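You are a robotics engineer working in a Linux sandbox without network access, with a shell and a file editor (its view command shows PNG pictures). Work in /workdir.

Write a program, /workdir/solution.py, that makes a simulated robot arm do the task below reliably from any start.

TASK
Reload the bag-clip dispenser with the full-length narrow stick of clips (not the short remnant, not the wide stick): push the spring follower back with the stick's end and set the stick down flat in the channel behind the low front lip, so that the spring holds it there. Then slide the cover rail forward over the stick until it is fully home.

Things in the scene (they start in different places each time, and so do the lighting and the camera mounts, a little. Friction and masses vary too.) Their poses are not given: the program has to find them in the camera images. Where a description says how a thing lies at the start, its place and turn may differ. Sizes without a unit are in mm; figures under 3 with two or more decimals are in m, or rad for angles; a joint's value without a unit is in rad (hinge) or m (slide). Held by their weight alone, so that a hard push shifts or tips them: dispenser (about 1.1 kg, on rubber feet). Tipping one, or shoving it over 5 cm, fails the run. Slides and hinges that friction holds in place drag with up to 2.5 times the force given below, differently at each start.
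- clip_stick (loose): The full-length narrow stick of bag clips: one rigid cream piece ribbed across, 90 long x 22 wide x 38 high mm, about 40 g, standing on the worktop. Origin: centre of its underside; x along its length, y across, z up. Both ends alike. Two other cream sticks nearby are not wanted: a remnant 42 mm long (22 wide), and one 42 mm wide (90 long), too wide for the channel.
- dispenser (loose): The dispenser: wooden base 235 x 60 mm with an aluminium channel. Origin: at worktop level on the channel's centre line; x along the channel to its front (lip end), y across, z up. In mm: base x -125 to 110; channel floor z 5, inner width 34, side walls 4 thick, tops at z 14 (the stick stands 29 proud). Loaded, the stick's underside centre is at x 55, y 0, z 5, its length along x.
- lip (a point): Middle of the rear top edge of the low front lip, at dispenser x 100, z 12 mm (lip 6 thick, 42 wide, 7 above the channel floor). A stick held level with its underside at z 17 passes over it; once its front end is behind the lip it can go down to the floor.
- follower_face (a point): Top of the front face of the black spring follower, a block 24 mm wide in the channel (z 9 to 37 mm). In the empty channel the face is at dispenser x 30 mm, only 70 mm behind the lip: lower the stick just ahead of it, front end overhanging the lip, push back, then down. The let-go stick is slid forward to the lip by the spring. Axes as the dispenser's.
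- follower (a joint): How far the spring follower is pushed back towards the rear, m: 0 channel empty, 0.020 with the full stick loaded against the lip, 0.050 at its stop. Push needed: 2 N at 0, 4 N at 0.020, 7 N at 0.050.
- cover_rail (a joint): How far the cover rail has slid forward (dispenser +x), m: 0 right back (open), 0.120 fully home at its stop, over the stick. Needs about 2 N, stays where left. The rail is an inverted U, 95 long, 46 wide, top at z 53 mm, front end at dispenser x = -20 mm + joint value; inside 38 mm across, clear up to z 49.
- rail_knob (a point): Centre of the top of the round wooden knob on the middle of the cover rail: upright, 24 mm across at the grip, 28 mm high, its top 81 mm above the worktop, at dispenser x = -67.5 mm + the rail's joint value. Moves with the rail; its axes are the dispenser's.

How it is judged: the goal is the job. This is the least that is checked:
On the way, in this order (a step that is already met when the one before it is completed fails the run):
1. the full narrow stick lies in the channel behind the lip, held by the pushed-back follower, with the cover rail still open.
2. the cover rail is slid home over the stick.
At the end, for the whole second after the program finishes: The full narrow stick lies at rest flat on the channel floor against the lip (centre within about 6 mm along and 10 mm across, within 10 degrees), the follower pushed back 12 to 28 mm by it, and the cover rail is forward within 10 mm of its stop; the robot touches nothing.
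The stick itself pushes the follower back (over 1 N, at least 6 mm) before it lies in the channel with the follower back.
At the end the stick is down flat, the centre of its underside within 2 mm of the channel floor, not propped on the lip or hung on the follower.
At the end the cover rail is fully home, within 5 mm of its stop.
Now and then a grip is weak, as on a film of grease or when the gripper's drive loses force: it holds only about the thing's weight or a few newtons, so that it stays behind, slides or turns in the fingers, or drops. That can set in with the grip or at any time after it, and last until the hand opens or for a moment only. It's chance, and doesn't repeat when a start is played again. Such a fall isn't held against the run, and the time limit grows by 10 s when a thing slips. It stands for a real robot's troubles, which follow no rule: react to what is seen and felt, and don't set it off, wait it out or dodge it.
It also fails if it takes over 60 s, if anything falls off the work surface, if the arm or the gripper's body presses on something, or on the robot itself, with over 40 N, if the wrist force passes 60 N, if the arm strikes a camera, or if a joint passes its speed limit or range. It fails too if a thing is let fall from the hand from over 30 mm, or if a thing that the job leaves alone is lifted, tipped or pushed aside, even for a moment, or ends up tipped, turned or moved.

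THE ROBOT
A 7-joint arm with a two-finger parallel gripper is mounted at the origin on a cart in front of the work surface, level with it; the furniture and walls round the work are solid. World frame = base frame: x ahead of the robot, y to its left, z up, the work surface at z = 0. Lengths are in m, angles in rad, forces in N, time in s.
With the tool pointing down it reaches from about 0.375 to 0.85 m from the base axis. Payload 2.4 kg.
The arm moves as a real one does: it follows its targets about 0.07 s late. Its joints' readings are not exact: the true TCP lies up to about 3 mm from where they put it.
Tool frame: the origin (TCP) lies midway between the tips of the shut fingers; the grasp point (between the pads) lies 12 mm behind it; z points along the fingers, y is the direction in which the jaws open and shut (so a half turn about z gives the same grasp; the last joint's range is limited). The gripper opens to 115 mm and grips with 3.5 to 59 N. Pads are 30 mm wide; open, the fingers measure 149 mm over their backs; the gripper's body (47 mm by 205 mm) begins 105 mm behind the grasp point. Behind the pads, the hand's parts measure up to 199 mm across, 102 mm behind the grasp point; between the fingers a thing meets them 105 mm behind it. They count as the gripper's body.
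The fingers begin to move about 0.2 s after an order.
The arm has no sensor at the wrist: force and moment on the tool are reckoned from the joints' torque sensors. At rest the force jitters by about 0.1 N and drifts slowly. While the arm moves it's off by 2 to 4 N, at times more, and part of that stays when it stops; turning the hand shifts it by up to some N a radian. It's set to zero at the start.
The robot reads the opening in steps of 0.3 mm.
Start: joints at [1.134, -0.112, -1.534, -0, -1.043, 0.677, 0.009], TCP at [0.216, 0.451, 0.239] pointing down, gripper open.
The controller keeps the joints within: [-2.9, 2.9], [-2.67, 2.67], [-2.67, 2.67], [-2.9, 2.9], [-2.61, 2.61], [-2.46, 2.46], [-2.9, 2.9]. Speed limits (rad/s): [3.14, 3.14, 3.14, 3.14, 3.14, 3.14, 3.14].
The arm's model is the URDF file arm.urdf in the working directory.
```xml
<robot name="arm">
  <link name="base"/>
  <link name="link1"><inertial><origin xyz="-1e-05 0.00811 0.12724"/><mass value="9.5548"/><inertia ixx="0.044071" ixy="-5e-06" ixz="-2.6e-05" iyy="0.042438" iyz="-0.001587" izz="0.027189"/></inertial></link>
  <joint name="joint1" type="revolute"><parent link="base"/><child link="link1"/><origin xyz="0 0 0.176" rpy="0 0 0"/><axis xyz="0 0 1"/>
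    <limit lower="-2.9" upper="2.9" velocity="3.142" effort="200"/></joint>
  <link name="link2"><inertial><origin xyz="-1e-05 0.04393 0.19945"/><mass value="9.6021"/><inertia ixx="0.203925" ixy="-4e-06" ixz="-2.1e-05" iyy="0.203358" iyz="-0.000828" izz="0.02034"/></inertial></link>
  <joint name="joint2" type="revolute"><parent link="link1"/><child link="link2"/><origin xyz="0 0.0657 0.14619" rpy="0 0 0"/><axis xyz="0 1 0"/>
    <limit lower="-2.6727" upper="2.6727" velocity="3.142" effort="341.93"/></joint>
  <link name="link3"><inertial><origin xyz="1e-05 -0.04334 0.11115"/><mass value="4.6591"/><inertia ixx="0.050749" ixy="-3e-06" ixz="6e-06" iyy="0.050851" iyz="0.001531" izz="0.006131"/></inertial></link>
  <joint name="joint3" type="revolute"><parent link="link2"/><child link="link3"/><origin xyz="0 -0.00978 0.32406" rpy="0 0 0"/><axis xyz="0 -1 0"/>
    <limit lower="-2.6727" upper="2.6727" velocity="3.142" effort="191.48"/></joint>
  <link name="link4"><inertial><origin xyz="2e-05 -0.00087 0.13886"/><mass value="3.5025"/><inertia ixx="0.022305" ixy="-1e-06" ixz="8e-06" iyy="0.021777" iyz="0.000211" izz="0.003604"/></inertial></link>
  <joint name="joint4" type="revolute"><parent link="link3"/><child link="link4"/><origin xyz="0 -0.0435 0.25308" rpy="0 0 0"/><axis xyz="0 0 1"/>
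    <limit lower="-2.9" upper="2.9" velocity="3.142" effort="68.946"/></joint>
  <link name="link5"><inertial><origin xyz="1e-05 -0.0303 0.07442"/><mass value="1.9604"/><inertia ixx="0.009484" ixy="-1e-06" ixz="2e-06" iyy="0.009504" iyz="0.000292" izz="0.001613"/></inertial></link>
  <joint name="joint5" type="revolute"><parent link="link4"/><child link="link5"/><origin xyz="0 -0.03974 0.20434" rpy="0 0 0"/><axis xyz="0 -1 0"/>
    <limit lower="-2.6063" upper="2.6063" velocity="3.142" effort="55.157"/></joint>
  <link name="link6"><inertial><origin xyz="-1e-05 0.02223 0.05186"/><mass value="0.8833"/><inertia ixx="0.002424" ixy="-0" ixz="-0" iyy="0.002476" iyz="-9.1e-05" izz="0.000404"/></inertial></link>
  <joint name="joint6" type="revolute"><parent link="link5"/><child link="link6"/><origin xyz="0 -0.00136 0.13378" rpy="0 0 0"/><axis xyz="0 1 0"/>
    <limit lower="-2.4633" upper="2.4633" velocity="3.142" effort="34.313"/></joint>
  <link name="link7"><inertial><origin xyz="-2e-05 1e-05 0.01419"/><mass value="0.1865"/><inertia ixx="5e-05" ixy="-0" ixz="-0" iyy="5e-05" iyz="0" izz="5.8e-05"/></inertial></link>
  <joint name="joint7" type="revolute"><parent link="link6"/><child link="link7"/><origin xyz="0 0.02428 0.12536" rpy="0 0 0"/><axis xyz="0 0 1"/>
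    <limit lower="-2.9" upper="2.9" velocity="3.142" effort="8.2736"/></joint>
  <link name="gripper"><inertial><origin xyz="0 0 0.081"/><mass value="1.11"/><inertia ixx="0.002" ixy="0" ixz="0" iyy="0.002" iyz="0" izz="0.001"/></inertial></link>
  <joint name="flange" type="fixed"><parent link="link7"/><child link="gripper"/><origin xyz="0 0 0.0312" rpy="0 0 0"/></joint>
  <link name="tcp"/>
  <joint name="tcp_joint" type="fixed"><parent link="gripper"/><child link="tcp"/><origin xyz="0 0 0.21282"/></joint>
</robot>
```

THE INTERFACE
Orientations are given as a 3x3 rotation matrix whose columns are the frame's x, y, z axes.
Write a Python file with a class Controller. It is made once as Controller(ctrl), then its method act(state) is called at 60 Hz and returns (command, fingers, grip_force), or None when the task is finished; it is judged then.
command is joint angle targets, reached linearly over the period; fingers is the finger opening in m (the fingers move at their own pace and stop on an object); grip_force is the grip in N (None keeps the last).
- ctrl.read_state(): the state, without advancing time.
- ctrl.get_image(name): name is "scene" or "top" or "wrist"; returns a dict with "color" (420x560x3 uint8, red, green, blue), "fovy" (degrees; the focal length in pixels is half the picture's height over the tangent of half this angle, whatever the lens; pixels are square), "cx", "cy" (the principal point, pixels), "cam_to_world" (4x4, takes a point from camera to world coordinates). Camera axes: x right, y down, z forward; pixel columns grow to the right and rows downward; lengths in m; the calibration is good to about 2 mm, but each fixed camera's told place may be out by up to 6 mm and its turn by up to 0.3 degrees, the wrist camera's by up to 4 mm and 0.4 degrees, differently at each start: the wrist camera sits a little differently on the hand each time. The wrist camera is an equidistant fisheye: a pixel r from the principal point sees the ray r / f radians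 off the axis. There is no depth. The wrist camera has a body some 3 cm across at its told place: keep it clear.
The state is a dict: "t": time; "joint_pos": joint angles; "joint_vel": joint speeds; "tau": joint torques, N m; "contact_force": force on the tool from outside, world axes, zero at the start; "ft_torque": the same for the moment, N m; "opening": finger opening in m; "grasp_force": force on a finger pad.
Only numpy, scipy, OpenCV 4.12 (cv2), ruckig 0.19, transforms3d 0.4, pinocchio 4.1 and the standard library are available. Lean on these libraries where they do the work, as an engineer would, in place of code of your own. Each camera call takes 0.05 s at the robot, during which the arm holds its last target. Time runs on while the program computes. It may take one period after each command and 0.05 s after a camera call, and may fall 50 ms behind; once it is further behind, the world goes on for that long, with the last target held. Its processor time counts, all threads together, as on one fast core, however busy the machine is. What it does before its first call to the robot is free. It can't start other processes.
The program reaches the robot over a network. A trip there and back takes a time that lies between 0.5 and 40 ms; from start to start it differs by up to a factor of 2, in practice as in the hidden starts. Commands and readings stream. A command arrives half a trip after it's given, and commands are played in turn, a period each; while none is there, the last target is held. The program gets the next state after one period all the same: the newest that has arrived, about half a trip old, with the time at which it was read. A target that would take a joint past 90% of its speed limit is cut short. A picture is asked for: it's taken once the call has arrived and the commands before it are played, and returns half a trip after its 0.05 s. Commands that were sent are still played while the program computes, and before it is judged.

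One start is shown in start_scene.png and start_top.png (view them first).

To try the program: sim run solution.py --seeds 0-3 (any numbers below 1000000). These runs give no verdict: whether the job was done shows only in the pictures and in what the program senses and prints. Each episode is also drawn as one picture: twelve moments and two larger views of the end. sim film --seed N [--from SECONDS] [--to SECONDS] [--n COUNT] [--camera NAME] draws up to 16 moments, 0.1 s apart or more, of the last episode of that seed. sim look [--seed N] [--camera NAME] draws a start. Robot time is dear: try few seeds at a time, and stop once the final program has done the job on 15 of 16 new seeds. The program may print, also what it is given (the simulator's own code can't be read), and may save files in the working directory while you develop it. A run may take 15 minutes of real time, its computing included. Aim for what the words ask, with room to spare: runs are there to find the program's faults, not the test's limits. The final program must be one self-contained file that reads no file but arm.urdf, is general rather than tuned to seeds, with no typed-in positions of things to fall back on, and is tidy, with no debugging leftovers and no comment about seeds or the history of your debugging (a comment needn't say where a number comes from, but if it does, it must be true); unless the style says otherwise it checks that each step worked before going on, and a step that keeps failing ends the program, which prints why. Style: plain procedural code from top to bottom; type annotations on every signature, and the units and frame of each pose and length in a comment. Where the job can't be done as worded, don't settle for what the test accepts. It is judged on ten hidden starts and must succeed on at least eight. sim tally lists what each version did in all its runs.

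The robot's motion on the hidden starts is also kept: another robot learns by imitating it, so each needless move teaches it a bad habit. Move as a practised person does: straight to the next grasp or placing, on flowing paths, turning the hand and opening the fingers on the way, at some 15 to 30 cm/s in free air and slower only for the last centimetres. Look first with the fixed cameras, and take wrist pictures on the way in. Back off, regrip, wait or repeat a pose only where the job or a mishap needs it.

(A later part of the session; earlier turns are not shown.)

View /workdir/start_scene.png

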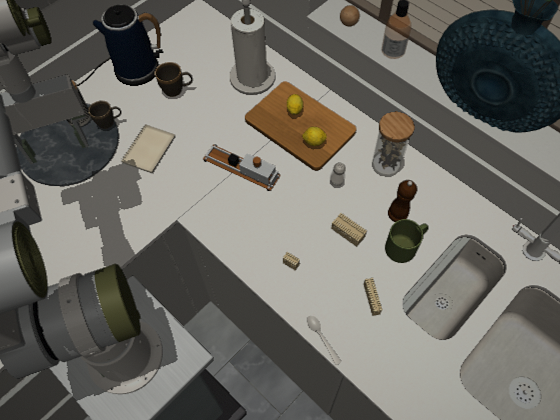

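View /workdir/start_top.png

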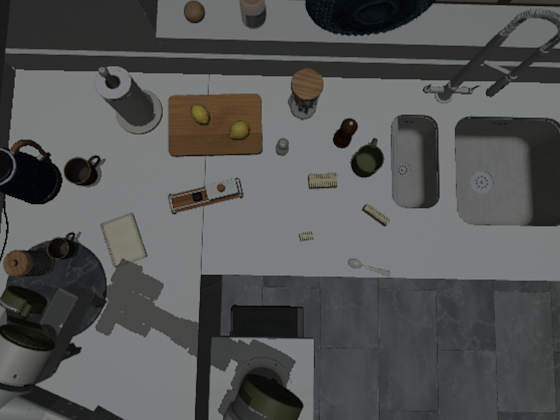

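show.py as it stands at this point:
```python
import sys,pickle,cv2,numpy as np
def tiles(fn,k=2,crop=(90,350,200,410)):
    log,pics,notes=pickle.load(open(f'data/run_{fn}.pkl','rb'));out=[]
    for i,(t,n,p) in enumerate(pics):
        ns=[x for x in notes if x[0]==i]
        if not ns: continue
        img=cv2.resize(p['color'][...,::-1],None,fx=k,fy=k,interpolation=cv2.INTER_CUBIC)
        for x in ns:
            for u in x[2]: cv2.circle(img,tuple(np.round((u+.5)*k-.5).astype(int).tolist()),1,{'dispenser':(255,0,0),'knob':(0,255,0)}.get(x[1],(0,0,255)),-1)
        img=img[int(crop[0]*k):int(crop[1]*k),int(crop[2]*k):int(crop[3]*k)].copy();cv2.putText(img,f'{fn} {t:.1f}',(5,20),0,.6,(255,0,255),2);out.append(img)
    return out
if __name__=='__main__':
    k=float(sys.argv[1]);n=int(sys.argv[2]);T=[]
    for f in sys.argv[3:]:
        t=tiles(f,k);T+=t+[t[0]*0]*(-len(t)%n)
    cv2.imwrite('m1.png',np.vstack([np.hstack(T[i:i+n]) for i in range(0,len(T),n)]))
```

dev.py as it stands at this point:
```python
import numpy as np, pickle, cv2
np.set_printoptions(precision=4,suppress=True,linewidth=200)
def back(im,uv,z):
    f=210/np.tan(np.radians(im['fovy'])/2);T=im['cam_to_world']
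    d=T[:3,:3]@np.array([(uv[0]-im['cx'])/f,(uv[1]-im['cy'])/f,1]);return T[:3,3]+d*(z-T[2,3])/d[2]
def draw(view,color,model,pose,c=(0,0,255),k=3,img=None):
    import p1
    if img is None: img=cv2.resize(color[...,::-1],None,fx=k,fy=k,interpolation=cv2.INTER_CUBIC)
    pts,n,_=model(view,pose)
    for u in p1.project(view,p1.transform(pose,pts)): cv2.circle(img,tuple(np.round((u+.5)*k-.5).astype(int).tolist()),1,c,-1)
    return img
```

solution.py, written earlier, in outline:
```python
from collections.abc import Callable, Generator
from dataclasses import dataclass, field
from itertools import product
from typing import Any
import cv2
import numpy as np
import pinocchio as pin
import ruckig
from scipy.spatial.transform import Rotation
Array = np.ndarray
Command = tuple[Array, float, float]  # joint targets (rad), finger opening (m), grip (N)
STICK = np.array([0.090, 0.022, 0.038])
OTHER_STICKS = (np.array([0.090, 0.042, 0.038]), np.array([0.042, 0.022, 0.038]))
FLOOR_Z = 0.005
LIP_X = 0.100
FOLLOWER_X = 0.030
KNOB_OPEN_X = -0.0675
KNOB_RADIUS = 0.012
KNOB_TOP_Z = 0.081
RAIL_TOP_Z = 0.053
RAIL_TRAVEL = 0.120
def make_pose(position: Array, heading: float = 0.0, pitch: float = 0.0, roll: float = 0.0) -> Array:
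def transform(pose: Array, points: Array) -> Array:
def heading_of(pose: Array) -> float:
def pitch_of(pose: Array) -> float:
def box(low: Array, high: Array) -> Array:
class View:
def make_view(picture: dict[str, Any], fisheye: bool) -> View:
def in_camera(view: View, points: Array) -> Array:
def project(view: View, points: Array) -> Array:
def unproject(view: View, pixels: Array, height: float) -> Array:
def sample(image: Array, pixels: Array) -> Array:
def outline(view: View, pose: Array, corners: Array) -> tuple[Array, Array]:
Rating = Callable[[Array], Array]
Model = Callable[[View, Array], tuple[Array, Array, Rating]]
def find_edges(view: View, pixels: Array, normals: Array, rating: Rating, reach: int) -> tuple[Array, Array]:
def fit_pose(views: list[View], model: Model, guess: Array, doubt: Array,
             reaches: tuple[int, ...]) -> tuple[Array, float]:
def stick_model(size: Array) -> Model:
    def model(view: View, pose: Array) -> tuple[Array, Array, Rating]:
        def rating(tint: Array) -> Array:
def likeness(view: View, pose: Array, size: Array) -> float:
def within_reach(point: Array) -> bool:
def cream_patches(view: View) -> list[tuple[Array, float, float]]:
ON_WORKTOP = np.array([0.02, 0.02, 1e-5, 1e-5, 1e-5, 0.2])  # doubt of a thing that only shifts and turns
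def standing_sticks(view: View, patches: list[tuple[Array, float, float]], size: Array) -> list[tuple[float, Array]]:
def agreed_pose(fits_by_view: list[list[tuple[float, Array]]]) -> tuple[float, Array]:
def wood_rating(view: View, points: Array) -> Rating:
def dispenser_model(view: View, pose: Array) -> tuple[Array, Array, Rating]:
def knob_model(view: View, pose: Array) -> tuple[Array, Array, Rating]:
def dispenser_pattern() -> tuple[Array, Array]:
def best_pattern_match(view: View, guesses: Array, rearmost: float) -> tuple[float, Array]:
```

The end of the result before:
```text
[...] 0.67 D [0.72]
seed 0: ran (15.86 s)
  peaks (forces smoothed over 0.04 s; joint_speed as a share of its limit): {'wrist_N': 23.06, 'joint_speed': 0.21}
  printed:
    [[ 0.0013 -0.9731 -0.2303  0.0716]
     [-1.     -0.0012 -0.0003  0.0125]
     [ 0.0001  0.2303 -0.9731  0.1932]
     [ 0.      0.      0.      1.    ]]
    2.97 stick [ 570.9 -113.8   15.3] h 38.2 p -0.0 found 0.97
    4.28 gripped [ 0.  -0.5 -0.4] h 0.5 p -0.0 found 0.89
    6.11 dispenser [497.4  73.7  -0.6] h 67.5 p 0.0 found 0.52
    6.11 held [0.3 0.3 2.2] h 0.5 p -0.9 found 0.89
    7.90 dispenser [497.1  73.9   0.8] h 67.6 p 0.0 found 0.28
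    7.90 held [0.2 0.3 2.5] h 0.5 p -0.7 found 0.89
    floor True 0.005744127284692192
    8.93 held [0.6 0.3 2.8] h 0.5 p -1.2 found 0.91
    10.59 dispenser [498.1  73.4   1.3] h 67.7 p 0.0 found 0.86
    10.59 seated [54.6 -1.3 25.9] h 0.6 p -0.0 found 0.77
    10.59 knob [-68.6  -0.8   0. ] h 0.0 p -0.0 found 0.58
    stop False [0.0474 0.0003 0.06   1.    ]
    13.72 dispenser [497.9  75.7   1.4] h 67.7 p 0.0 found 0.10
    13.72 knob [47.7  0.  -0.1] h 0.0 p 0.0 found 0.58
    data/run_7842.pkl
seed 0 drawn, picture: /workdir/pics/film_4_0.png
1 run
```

```bash
cd /workdir; python show.py 2.3 4 7842; cat > plot.py <<'E'
import sys,pickle,numpy as np
np.set_printoptions(precision=1,suppress=True,linewidth=200,floatmode='fixed')
log,pics,notes=pickle.load(open(f'data/run_{sys.argv[1]}.pkl','rb'))
a,b,k=float(sys.argv[2]),float(sys.argv[3]),int(sys.argv[4])
for st,o,p,m in [l for l in log if a<=l[0]['t']<=b][::k]:
    c,s=np.cos(p[3]),np.sin(p[3]);R=np.array([[c,s,0],[-s,c,0],[0,0,1]])
    print(f"{st['t']:.2f} cmd",R@p[:3]*1000,'meas',R@m[:3]*1000,'F',R@st['contact_force'],f"open {st['opening']*1000:.1f} g {st['grasp_force']:.1f} ord {o[1]*1000:.0f}")
E
python plot.py 7842 0 1 10;  python plot.py 7842 3.4 4.6 4; python plot.py 7842 6.9 9.6 3;  python plot.py 7842 10.5 14 5
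```

View /workdir/m1.png

```text
0.00 cmd [494.1   0.5 230.0] meas [494.1   0.5 230.0] F [0.0 0.0 0.0] open 115.3 g 0.0 ord 52
0.37 cmd [492.0  -1.6 229.2] meas [490.2   2.0 224.7] F [-0.5  0.9 -2.2] open 115.3 g 0.0 ord 52
0.53 cmd [480.9 -13.2 225.0] meas [487.6   2.2 224.3] F [ 1.2  1.6 -1.0] open 105.7 g 0.0 ord 52
0.70 cmd [461.4 -35.5 217.1] meas [473.0 -11.8 220.6] F [ 0.4  1.7 -0.8] open 85.5 g 0.0 ord 52
0.87 cmd [441.3 -62.0 208.1] meas [452.4 -37.4 212.5] F [-0.3  0.7 -0.7] open 65.0 g 0.0 ord 52
3.41 cmd [ 378.5 -442.2   70.6] meas [ 381.8 -444.8   91.1] F [ 0.6 -1.4  1.3] open 52.0 g 0.0 ord 52
3.48 cmd [ 378.5 -442.2   58.7] meas [ 380.7 -444.6   79.5] F [ 0.8 -1.7  0.9] open 52.0 g 0.0 ord 52
3.54 cmd [ 378.5 -442.2   46.8] meas [ 378.7 -442.4   65.1] F [ 0.5 -1.3 -1.0] open 52.0 g 0.0 ord 52
3.61 cmd [ 378.5 -442.2   35.6] meas [ 378.0 -441.3   51.2] F [ 0.0 -1.9 -2.3] open 52.0 g 0.0 ord 52
3.67 cmd [ 378.5 -442.2   26.4] meas [ 377.9 -441.3   39.0] F [ 0.7 -0.6 -0.6] open 52.0 g 0.0 ord 52
3.74 cmd [ 378.5 -442.2   20.2] meas [ 377.8 -441.2   28.5] F [ 0.6 -0.7 -1.4] open 52.0 g 0.0 ord 52
3.81 cmd [ 378.5 -442.2   17.1] meas [ 377.4 -440.8   20.4] F [ 0.5 -2.2 -1.5] open 52.0 g 0.0 ord 0
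3.88 cmd [ 378.5 -442.2   16.1] meas [ 377.2 -440.7   16.0] F [ 0.2 -1.2 -1.4] open 52.0 g 0.0 ord 0
3.94 cmd [ 378.5 -442.2   16.0] meas [ 377.8 -441.4   15.1] F [ 0.3 -0.7 -1.0] open 52.0 g 0.0 ord 0
4.01 cmd [ 378.5 -442.2   16.0] meas [ 378.7 -442.5   15.9] F [ 0.8 -0.8  0.1] open 50.6 g 0.0 ord 0
4.08 cmd [ 378.5 -442.2   16.0] meas [ 378.7 -442.4   15.7] F [ 1.2 -0.6 -0.4] open 44.5 g 0.0 ord 0
4.14 cmd [ 378.5 -442.2   16.0] meas [ 378.3 -441.9   15.2] F [ 0.8 -1.0 -0.8] open 36.6 g 0.0 ord 0
4.21 cmd [ 378.5 -442.2   16.0] meas [ 378.8 -442.5   15.8] F [ 1.6 -1.2 -0.6] open 28.4 g 0.0 ord 0
4.28 cmd [ 378.5 -442.2   16.0] meas [ 378.8 -442.5   15.8] F [ 1.6 -1.3 -0.9] open 21.9 g 40.0 ord 0
4.41 cmd [ 378.5 -442.2   16.4] meas [ 378.7 -442.5   15.8] F [ 1.1 -1.6 -0.0] open 21.9 g 40.0 ord 0
4.47 cmd [ 378.5 -442.2   18.3] meas [ 378.7 -442.5   15.8] F [ 1.2 -1.6  0.1] open 21.9 g 40.0 ord 0
4.54 cmd [ 378.5 -442.2   22.8] meas [ 378.7 -442.5   15.8] F [ 1.2 -1.6 -0.1] open 21.9 g 40.0 ord 0
6.90 cmd [ 341.8 -431.1   41.6] meas [ 344.2 -433.0   54.2] F [0.2 0.2 1.7] open 21.9 g 40.0 ord 0
6.95 cmd [ 341.8 -431.1   37.8] meas [ 343.0 -431.7   47.0] F [-1.1  1.2 -0.9] open 21.9 g 40.0 ord 0
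7.00 cmd [ 341.8 -431.1   35.5] meas [ 342.0 -430.3   40.8] F [-0.4  1.6 -2.7] open 21.9 g 40.0 ord 0
7.05 cmd [ 341.8 -431.1   34.4] meas [ 341.6 -429.7   36.5] F [-0.6  1.4 -1.7] open 21.9 g 40.0 ord 0
7.10 cmd [ 341.5 -431.1   34.0] meas [ 341.6 -429.9   34.4] F [ 0.2  1.8 -1.2] open 21.9 g 40.0 ord 0
7.15 cmd [ 340.9 -431.1   34.0] meas [ 342.0 -430.4   33.9] F [ 0.1  1.5 -0.4] open 21.9 g 40.0 ord 0
7.20 cmd [ 339.6 -431.1   34.0] meas [ 342.5 -430.9   34.2] F [ 1.1  1.2 -0.5] open 21.9 g 40.0 ord 0
7.25 cmd [ 337.5 -431.1   34.0] meas [ 342.6 -431.2   34.0] F [ 0.8  0.3 -0.9] open 21.9 g 40.0 ord 0
7.30 cmd [ 334.7 -431.1   34.0] meas [ 341.9 -430.4   32.9] F [ 0.3  0.1 -1.2] open 21.9 g 40.0 ord 0
7.35 cmd [ 331.5 -431.1   34.0] meas [ 339.5 -429.5   31.8] F [ 0.2  1.3 -1.6] open 21.9 g 40.0 ord 0
7.40 cmd [ 328.0 -431.1   34.0] meas [ 336.6 -430.0   31.7] F [ 0.2  0.4 -1.5] open 21.9 g 40.0 ord 0
7.45 cmd [ 324.5 -431.1   34.0] meas [ 333.3 -430.6   32.4] F [-0.0 -0.2 -2.3] open 21.9 g 40.0 ord 0
7.50 cmd [ 321.0 -431.1   34.0] meas [ 331.1 -431.4   33.1] F [ 5.9  1.2 -1.1] open 21.9 g 40.0 ord 0
7.55 cmd [ 317.7 -431.1   34.0] meas [ 328.4 -432.2   33.9] F [ 7.0  1.7 -2.0] open 21.9 g 40.0 ord 0
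7.60 cmd [ 314.6 -431.1   34.0] meas [ 324.7 -432.7   34.5] F [ 6.3  0.2 -2.4] open 21.9 g 40.0 ord 0
7.65 cmd [ 312.1 -431.1   34.0] meas [ 320.6 -432.7   34.6] F [ 5.0 -0.0 -2.3] open 21.9 g 40.0 ord 0
7.70 cmd [ 310.4 -431.1   34.0] meas [ 316.9 -432.5   34.6] F [ 5.3  0.2 -2.4] open 21.9 g 40.0 ord 0
7.75 cmd [ 309.4 -431.1   34.0] meas [ 313.6 -432.3   34.5] F [ 4.8 -0.1 -2.2] open 21.9 g 40.0 ord 0
7.80 cmd [ 309.0 -431.1   34.0] meas [ 311.3 -432.1   34.5] F [ 4.7  0.2 -1.8] open 21.9 g 40.0 ord 0
7.85 cmd [ 308.8 -431.1   34.0] meas [ 310.1 -432.1   34.5] F [ 4.5 -0.4 -1.2] open 21.9 g 40.0 ord 0
7.90 cmd [ 308.8 -431.1   34.0] meas [ 309.5 -432.1   34.5] F [ 4.6 -0.4 -0.7] open 21.9 g 40.0 ord 0
8.02 cmd [ 308.6 -431.2   33.9] meas [ 309.1 -432.0   34.4] F [ 4.3 -0.4 -0.7] open 21.9 g 40.0 ord 0
8.07 cmd [ 308.1 -431.3   33.7] meas [ 308.5 -432.4   34.4] F [ 4.4 -0.4 -0.7] open 21.9 g 40.0 ord 0
8.12 cmd [ 307.6 -431.5   33.2] meas [ 307.9 -432.7   34.4] F [ 4.5 -0.5 -0.2] open 21.9 g 40.0 ord 0
8.17 cmd [ 307.5 -431.5   32.2] meas [ 307.7 -432.4   34.1] F [ 4.5 -0.3 -0.1] open 21.9 g 40.0 ord 0
8.22 cmd [ 307.5 -431.5   31.0] meas [ 307.4 -431.9   33.5] F [4.3 0.4 0.3] open 21.9 g 40.0 ord 0
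8.27 cmd [ 307.5 -431.5   29.6] meas [ 307.1 -431.5   32.9] F [3.7 0.8 0.2] open 21.9 g 40.0 ord 0
8.32 cmd [ 307.5 -431.5   28.2] meas [ 306.9 -431.3   32.3] F [3.6 0.9 0.9] open 21.9 g 40.0 ord 0
8.37 cmd [ 307.5 -431.5   26.9] meas [ 306.8 -431.1   31.6] F [3.1 0.7 0.9] open 21.9 g 40.0 ord 0
8.42 cmd [ 307.5 -431.5   25.9] meas [ 306.9 -431.2   30.5] F [3.2 1.7 0.9] open 21.9 g 40.0 ord 0
8.47 cmd [ 307.5 -431.5   25.3] meas [ 307.0 -431.3   28.7] F [3.7 0.3 0.1] open 21.9 g 40.0 ord 0
8.52 cmd [ 307.5 -431.5   25.1] meas [ 306.9 -431.3   27.7] F [2.2 1.8 9.3] open 21.9 g 40.0 ord 0
8.57 cmd [ 307.5 -431.5   24.9] meas [ 307.1 -431.7   27.8] F [ 2.1  1.8 10.8] open 21.9 g 40.0 ord 0
8.62 cmd [ 307.5 -431.5   24.8] meas [ 307.2 -431.8   27.7] F [ 2.2  2.6 11.6] open 21.9 g 40.0 ord 0
8.67 cmd [ 307.5 -431.5   24.4] meas [ 307.2 -431.8   27.7] F [ 1.7  2.7 11.8] open 21.9 g 40.0 ord 0
8.72 cmd [ 307.5 -431.5   23.8] meas [ 307.2 -431.8   27.7] F [ 1.8  2.8 12.2] open 21.9 g 40.0 ord 0
8.77 cmd [ 307.5 -431.5   23.1] meas [ 307.2 -431.8   27.6] F [ 1.4  3.0 13.9] open 21.9 g 40.0 ord 0
8.82 cmd [ 307.5 -431.5   22.4] meas [ 307.3 -432.0   27.6] F [ 1.0  3.8 15.8] open 21.9 g 40.0 ord 0
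8.87 cmd [ 307.5 -431.5   21.6] meas [ 307.5 -432.6   27.4] F [ 0.6  3.2 17.4] open 21.9 g 40.0 ord 0
8.92 cmd [ 307.5 -431.5   20.9] meas [ 307.7 -433.2   26.9] F [ 0.2  2.9 18.5] open 21.9 g 40.0 ord 0
9.04 cmd [ 307.5 -431.5   21.0] meas [ 307.8 -434.1   25.6] F [-1.3  2.3 18.9] open 21.9 g 40.0 ord 52
9.09 cmd [ 307.5 -431.5   21.5] meas [ 307.8 -434.1   25.5] F [-1.4  2.6 17.0] open 21.9 g 40.0 ord 52
9.14 cmd [ 307.5 -431.5   22.7] meas [ 307.8 -434.1   25.5] F [-1.3  2.5 17.2] open 21.9 g 40.0 ord 52
9.19 cmd [ 307.5 -431.5   23.9] meas [ 307.8 -434.1   25.5] F [-1.4  2.5 17.3] open 21.9 g 40.0 ord 52
9.24 cmd [ 307.5 -431.5   24.7] meas [ 307.8 -434.2   25.3] F [1.1 0.7 2.3] open 22.2 g 0.0 ord 52
9.29 cmd [ 307.5 -431.5   25.0] meas [ 305.6 -431.5   22.8] F [ 0.2  0.3 -1.8] open 26.0 g 0.0 ord 52
9.34 cmd [ 307.5 -431.5   25.0] meas [ 304.2 -430.0   21.8] F [-0.3  1.6 -2.1] open 31.5 g 0.0 ord 52
9.39 cmd [ 307.5 -431.5   25.2] meas [ 305.8 -431.9   23.4] F [ 0.4  1.1 -0.8] open 37.3 g 0.0 ord 52
9.44 cmd [ 307.5 -431.5   26.0] meas [ 306.2 -432.7   24.0] F [0.1 0.7 0.1] open 43.4 g 0.0 ord 52
9.49 cmd [ 307.5 -431.5   28.1] meas [ 304.8 -430.8   22.6] F [-0.4  0.4 -2.1] open 48.6 g 0.0 ord 52
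9.54 cmd [ 307.5 -431.5   31.6] meas [ 304.1 -429.6   22.2] F [-0.5  0.7 -2.3] open 51.0 g 0.0 ord 52
9.59 cmd [ 307.5 -431.5   36.5] meas [ 304.0 -429.6   23.9] F [ 0.1  0.5 -1.3] open 51.6 g 0.0 ord 52
10.51 cmd [ 192.7 -431.5   61.1] meas [ 199.9 -431.3   63.4] F [-0.7  1.6 -0.3] open 52.0 g 0.0 ord 52
10.59 cmd [ 190.3 -431.5   61.0] meas [ 192.5 -431.8   62.9] F [-0.2  0.6 -0.2] open 52.0 g 0.0 ord 0
10.74 cmd [ 189.9 -431.8   61.0] meas [ 190.2 -431.7   61.8] F [ 0.6  0.7 -0.2] open 52.0 g 0.0 ord 0
10.82 cmd [ 189.5 -432.7   61.0] meas [ 189.8 -432.1   61.9] F [-0.2  0.7  0.4] open 52.0 g 0.0 ord 0
10.91 cmd [ 189.3 -433.1   61.0] meas [ 189.7 -431.9   61.8] F [0.5 1.3 0.0] open 50.6 g 0.0 ord 0
10.99 cmd [ 189.3 -433.1   61.0] meas [ 189.4 -432.2   61.9] F [ 0.3  0.9 -0.6] open 42.4 g 0.0 ord 0
11.07 cmd [ 189.3 -433.1   61.0] meas [ 189.3 -432.1   61.6] F [ 0.2  1.1 -0.9] open 32.5 g 0.0 ord 0
11.16 cmd [ 189.4 -433.1   61.0] meas [ 189.2 -433.5   61.3] F [-0.7 -1.4 -6.1] open 23.3 g 40.1 ord 0
11.24 cmd [ 189.9 -433.1   61.0] meas [ 189.2 -433.4   61.2] F [-1.4 -0.7  1.1] open 23.3 g 40.0 ord 0
11.32 cmd [ 192.7 -433.1   61.0] meas [ 189.2 -433.4   61.2] F [-1.9  0.3  4.5] open 23.3 g 40.0 ord 0
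11.41 cmd [ 199.6 -433.1   61.0] meas [ 189.2 -433.5   61.2] F [-4.7  1.7  7.9] open 23.3 g 40.0 ord 0
11.49 cmd [ 210.1 -433.1   61.0] meas [ 193.5 -433.4   61.2] F [-7.0  1.1  8.2] open 23.3 g 40.0 ord 0
11.57 cmd [ 222.4 -433.1   61.0] meas [ 203.2 -433.4   61.2] F [-6.4  0.4  9.2] open 23.3 g 40.0 ord 0
11.66 cmd [ 234.9 -433.1   61.0] meas [ 215.3 -433.3   61.2] F [-6.4  1.2 10.1] open 23.3 g 40.0 ord 0
11.74 cmd [ 247.4 -433.1   61.0] meas [ 227.8 -433.2   61.1] F [-7.4  1.2 11.1] open 23.3 g 40.0 ord 0
11.82 cmd [ 259.9 -433.1   61.0] meas [ 240.3 -433.1   61.1] F [-6.4  1.6 11.4] open 23.3 g 40.0 ord 0
11.91 cmd [ 272.4 -433.1   61.0] meas [ 252.8 -433.0   61.1] F [-5.7  1.4 12.2] open 23.3 g 40.0 ord 0
11.99 cmd [ 284.5 -433.1   61.0] meas [ 265.2 -432.9   61.1] F [-6.5  2.1 12.3] open 23.3 g 40.0 ord 0
12.07 cmd [ 294.5 -433.1   61.0] meas [ 277.4 -432.9   61.1] F [-5.7  2.4 13.9] open 23.3 g 40.0 ord 0
12.16 cmd [ 300.7 -433.1   61.0] meas [ 288.2 -432.8   61.1] F [-5.2  3.2 14.5] open 23.3 g 40.0 ord 0
12.24 cmd [ 303.0 -433.1   61.0] meas [ 293.7 -432.7   61.2] F [-10.6   2.0  17.7] open 23.3 g 40.1 ord 0
12.32 cmd [ 303.6 -433.1   61.0] meas [ 294.3 -432.7   61.3] F [-14.3   1.7  18.8] open 23.3 g 40.1 ord 0
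12.41 cmd [ 304.3 -433.1   61.0] meas [ 295.5 -432.7   61.3] F [-13.3   2.0  17.7] open 23.3 g 40.1 ord 0
12.49 cmd [ 305.5 -433.1   61.0] meas [ 295.5 -432.7   61.3] F [-13.6   1.5  17.6] open 23.3 g 40.1 ord 0
12.57 cmd [ 306.7 -433.1   61.0] meas [ 295.9 -432.6   61.3] F [-14.8   0.9  17.9] open 23.3 g 40.1 ord 0
12.66 cmd [ 308.0 -433.1   61.0] meas [ 297.7 -432.7   61.3] F [-13.1   0.9  17.0] open 23.3 g 40.1 ord 0
12.74 cmd [ 309.2 -433.1   61.0] meas [ 298.8 -432.7   61.3] F [-13.4   1.0  17.4] open 23.3 g 40.1 ord 0
12.82 cmd [ 310.5 -433.1   61.0] meas [ 299.9 -432.7   61.3] F [-13.4   0.2  17.5] open 23.3 g 40.1 ord 0
12.91 cmd [ 311.7 -433.1   61.0] meas [ 301.3 -432.8   61.3] F [-14.0   0.6  17.6] open 23.3 g 40.1 ord 0
12.99 cmd [ 312.7 -433.1   61.0] meas [ 302.3 -432.8   61.3] F [-14.6   0.2  17.6] open 23.3 g 40.1 ord 0
13.07 cmd [ 313.2 -433.1   61.0] meas [ 303.5 -432.8   61.3] F [-13.6  -0.0  18.2] open 23.3 g 40.1 ord 0
13.16 cmd [ 313.3 -433.1   61.0] meas [ 304.1 -432.8   61.3] F [-13.8   0.3  18.0] open 23.3 g 40.1 ord 0
13.24 cmd [ 313.3 -433.1   61.0] meas [ 304.2 -432.8   61.3] F [-14.1   0.4  18.0] open 23.3 g 40.1 ord 0
13.32 cmd [ 313.3 -433.1   61.0] meas [ 304.2 -432.8   61.3] F [-14.2   0.5  18.0] open 23.3 g 40.1 ord 0
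13.41 cmd [ 313.3 -433.1   61.0] meas [ 304.2 -432.8   61.3] F [-14.2   0.5  18.0] open 23.3 g 40.1 ord 52
13.49 cmd [ 313.3 -433.1   61.0] meas [ 304.2 -432.8   61.3] F [-14.2   0.6  18.0] open 23.3 g 40.1 ord 52
13.57 cmd [ 313.3 -433.1   61.0] meas [ 304.2 -432.8   61.3] F [-14.2   0.5  18.0] open 23.3 g 40.1 ord 52
13.66 cmd [ 313.3 -433.1   61.0] meas [ 308.8 -433.4   60.0] F [ 3.7 -0.4 -1.1] open 26.0 g 0.0 ord 52
13.81 cmd [ 313.3 -433.1   61.0] meas [ 310.8 -433.2   59.8] F [0.2 0.1 0.4] open 42.8 g 0.0 ord 52
13.89 cmd [ 313.3 -433.1   62.1] meas [ 311.3 -431.7   59.2] F [ 1.1  1.7 -0.2] open 50.3 g 0.0 ord 52
13.97 cmd [ 313.3 -433.1   66.3] meas [ 311.8 -431.7   59.6] F [-0.2  2.5  0.3] open 51.6 g 0.0 ord 52
```

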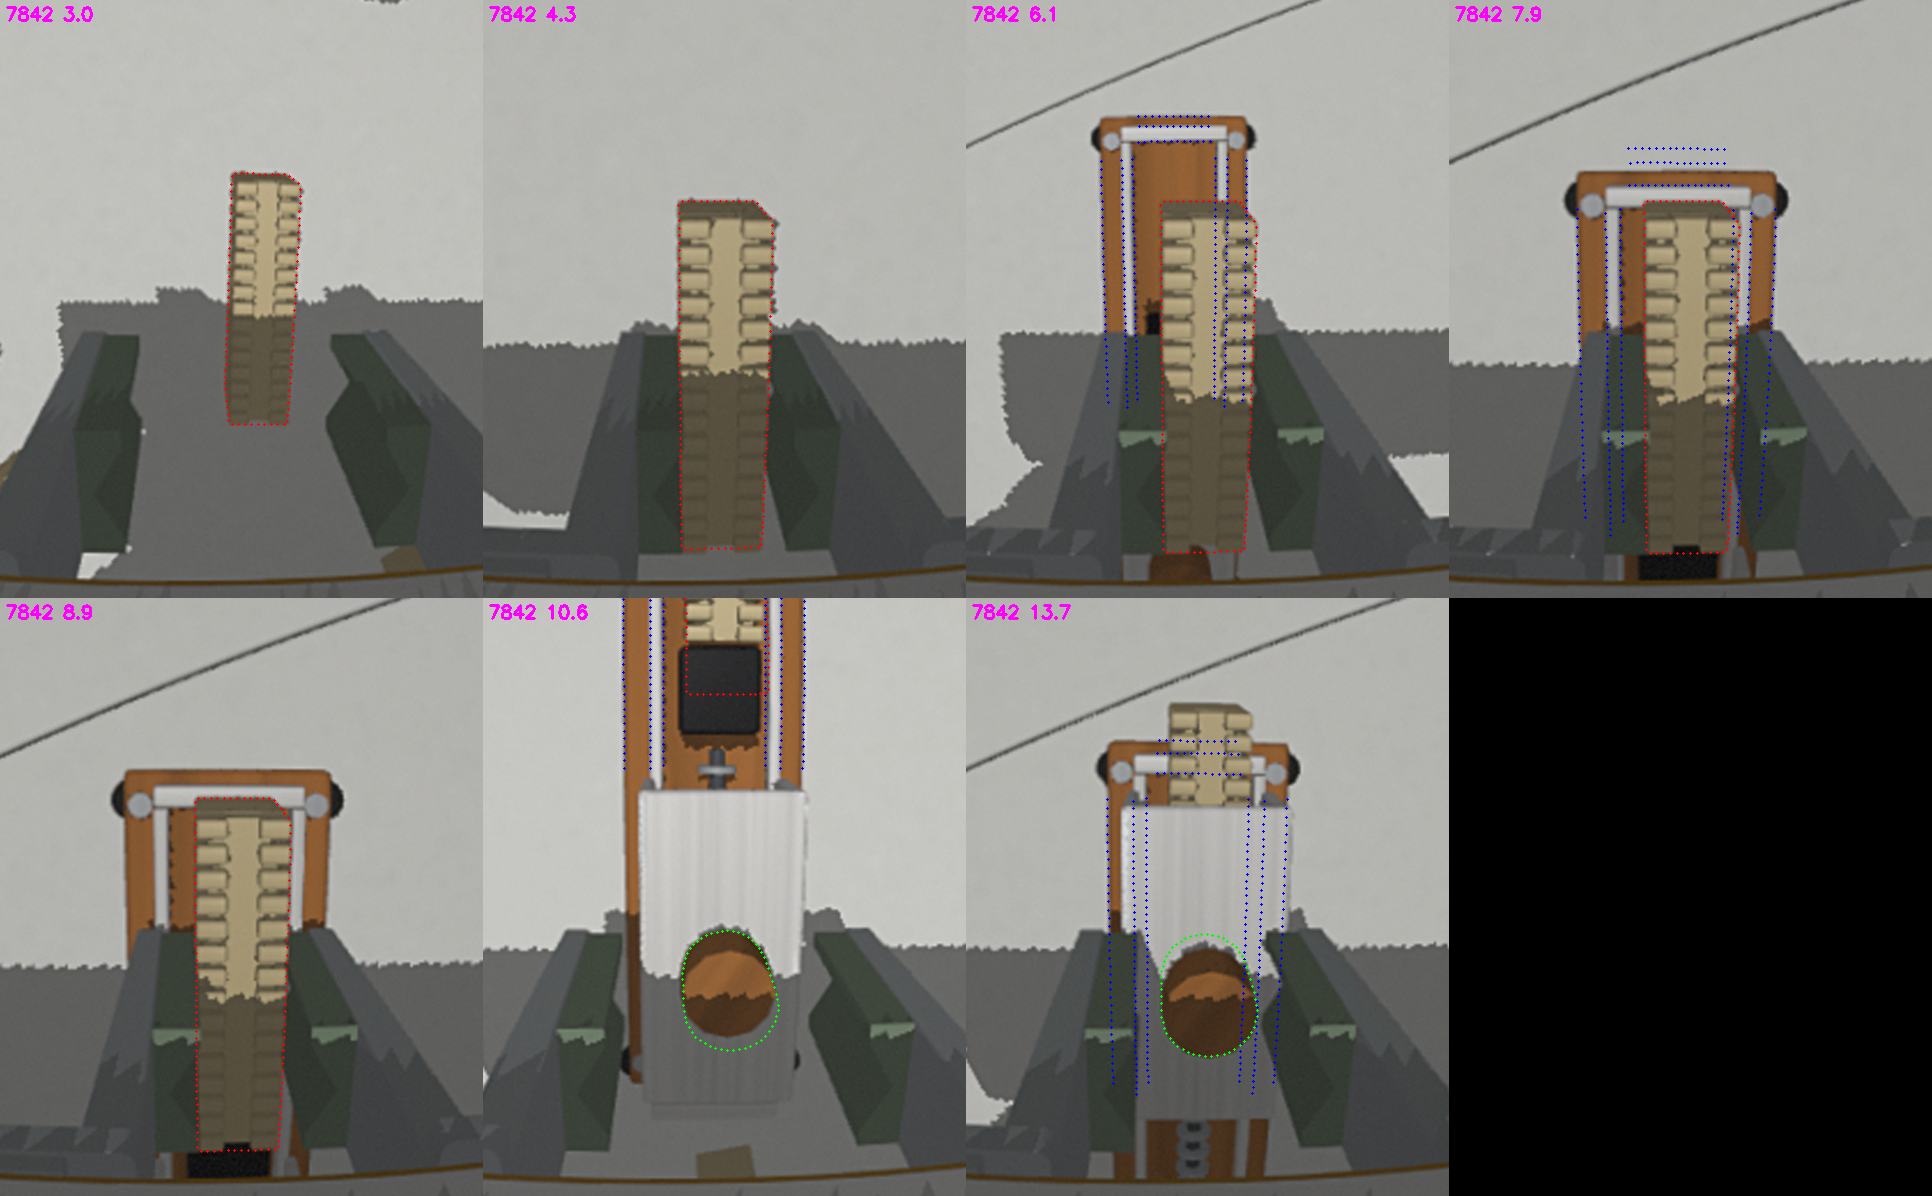

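```bash
cd /workdir; cat > t3.py <<'E'
from dev import *
from solution import *
log,pics,notes=pickle.load(open('data/run_7842.pkl','rb'))
D=[n for n in notes if n[1]=='dispenser'][0][3];T=[]
for t,n,p in pics[5:]:
    v=make_view(p,True);d,f=refine_dispenser(v,D);print(t,(np.linalg.inv(D)@d)[:3,3]*1000,f)
    if t>10: T.append(draw(v,p['color'],dispenser_model,d,k=3)[0:1050,650:1200])
log,ims=pickle.load(open('data/survey.pkl','rb'))
for i in (0,3):
    v=make_view(ims[i][1],True);d,f=refine_dispenser(v,D);img=draw(v,ims[i][1]['color'],knob_model,d@make_pose([KNOB_OPEN_X,0,0]),k=6)
    pts,_=outline(v,d,box([-.115,-.023,.005],[-.02,.023,.053]))
    for u in project(v,transform(d,pts)): cv2.circle(img,tuple(np.round((u+.5)*6-.5).astype(int).tolist()),2,(255,0,0),-1)
    T.append(img[1100:2150,1750:2300] if i==0 else img[1000:2050,400:1100])
cv2.imwrite('m1.png',np.hstack(T))
E
python t3.py; sim film --seed 0 --from 6.9 --to 9.9 --n 6 --camera top
```

View /workdir/m1.png

```text
6.1083 [-0.0102 -0.5281 -0.0249] 0.516260162601626
7.9 [-6.5068 -1.6845  2.6391] 0.3935483870967742
8.9333 [-6.4618 -1.3957  2.6729] 0.3943217665615142
10.5917 [-5.6786 -1.31    2.098 ] 0.8757961783439491
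13.725 [12.7376 12.7123  4.4148] 0.13513513513513514
picture: /workdir/pics/part_0_0.png
```

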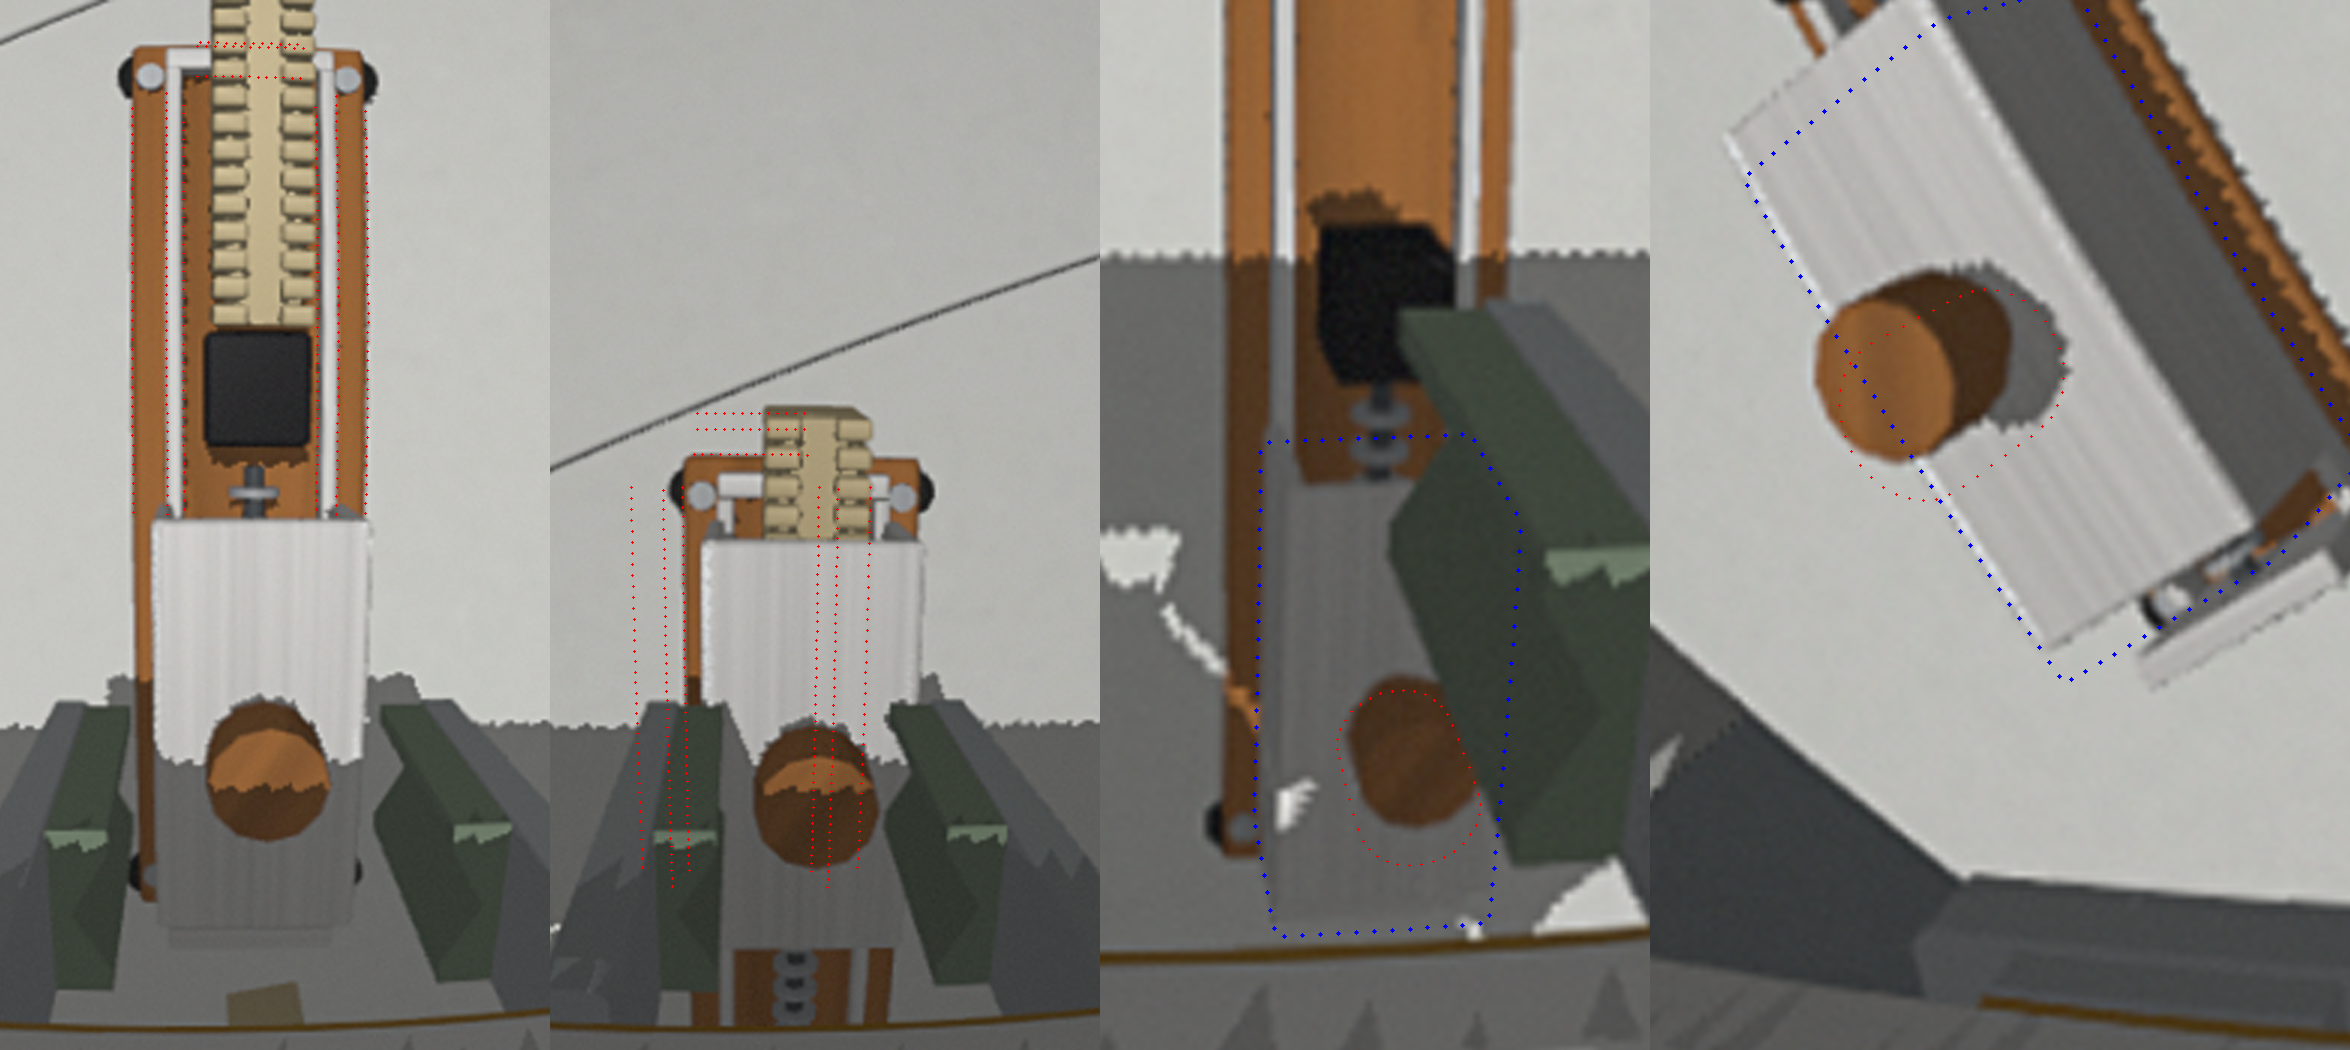

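```bash
cd /workdir; cat > t4.py <<'E'
from dev import *
from solution import *
log,pics,notes=pickle.load(open('data/run_7842.pkl','rb'))
D=[n for n in notes if n[1]=='dispenser'][0][3]
_,ims=pickle.load(open('data/survey.pkl','rb'))
V=[make_view(ims[i][1],True) for i in (0,3,4)]+[make_view(pics[-2][2],True)]
Ds=[refine_dispenser(v,D)[0] for v in V]
for lo in (.053,.058,.061,.064,.067):
  for r in (.0115,.012):
    def km(view,pose):
        t=np.linspace(0,2*np.pi,16,endpoint=False);rim=r*np.c_[np.cos(t),np.sin(t),0*t]
        return *outline(view,pose,np.vstack([rim+[0,0,lo],rim+[0,0,.081]])),wood_rating(view,transform(pose,.5*rim+[0,0,.081]))
    o=[]
    for v,d in zip(V,Ds):
        k,f=fit_pose([v],km,d@make_pose([-.062,0,0]),np.array([.01,.01,1e-5,1e-5,1e-5,1e-5]),(10,5,2));o.append(f"{(np.linalg.inv(d)@k)[:2,3]*1000} {f:.2f}")
    print(lo,r,o)
s=pickle.load(open('data/start_1799213230547869960.pkl','rb'))
a,b=make_view(s['top'],False),make_view(s['scene'],False)
for n,u,w in(('mill',(352,108),(416,158)),('jar',(319,91),(397,121)),('salt',(295,160),(332,169)),('mug',(375,164),(400,223))):
    zs=np.arange(0,.3,.002);e=[np.linalg.norm(unproject(a,np.array([u]),z)-unproject(b,np.array([w]),z)) for z in zs];z=zs[np.argmin(e)];print(n,unproject(a,np.array([u]),z),min(e))
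E
python t4.py
```

```text
0.053 0.0115 ['[-64.4914  -1.6443] 0.48', '[-60.6832   5.3174] 0.66', '[-61.376    1.1473] 0.65', '[-59.1309   0.0025] 0.62']
0.053 0.012 ['[-65.2209  -2.4105] 0.43', '[-60.9131  -0.2652] 0.57', '[-61.3717   0.5752] 0.61', '[-62.836   -0.7878] 0.58']
0.058 0.0115 ['[-61.4168  -0.3452] 0.60', '[-60.9599   0.8244] 0.76', '[-61.3389   1.3277] 0.82', '[-59.1864  -0.013 ] 0.69']
0.058 0.012 ['[-62.2401  -1.5827] 0.47', '[-60.7071   3.0937] 0.64', '[-61.3413   0.7999] 0.67', '[-61.3782  -0.4427] 0.64']
0.061 0.0115 ['[-59.3045  -0.155 ] 0.82', '[-60.9588   0.4894] 1.00', '[-61.3573   1.178 ] 0.88', '[-59.4621  -0.1039] 1.00']
0.061 0.012 ['[-59.3717  -0.9264] 0.65', '[-60.9015   0.2867] 0.81', '[-61.3478   0.5368] 0.86', '[-60.4603  -0.2556] 0.66']
0.064 0.0115 ['[-58.7655   0.0314] 0.84', '[-61.0459   0.1636] 0.90', '[-61.3584   1.0338] 0.82', '[-59.0568   0.0003] 1.00']
0.064 0.012 ['[-58.4333  -0.379 ] 0.76', '[-60.9276  -0.2305] 1.00', '[-61.3891   0.5601] 0.84', '[-59.2912  -0.1026] 0.88']
0.067 0.0115 ['[-58.5291   0.2963] 0.76', '[-60.9777   0.2334] 0.76', '[-61.3431   1.1123] 0.69', '[-58.8404   0.0813] 0.91']
0.067 0.012 ['[-57.9441   0.0302] 0.76', '[-61.0693  -0.4382] 0.87', '[-61.4043   0.5174] 0.73', '[-58.6071   0.0403] 1.00']
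mill [[ 0.8467 -0.2176  0.15  ]] 0.005861727270024541
jar [[ 0.8845 -0.1193  0.182 ]] 0.00795149047191423
salt [[ 0.7113 -0.0544  0.072 ]] 0.006236761890098526
mug [[ 0.6941 -0.2923  0.094 ]] 0.001146209903866727
```

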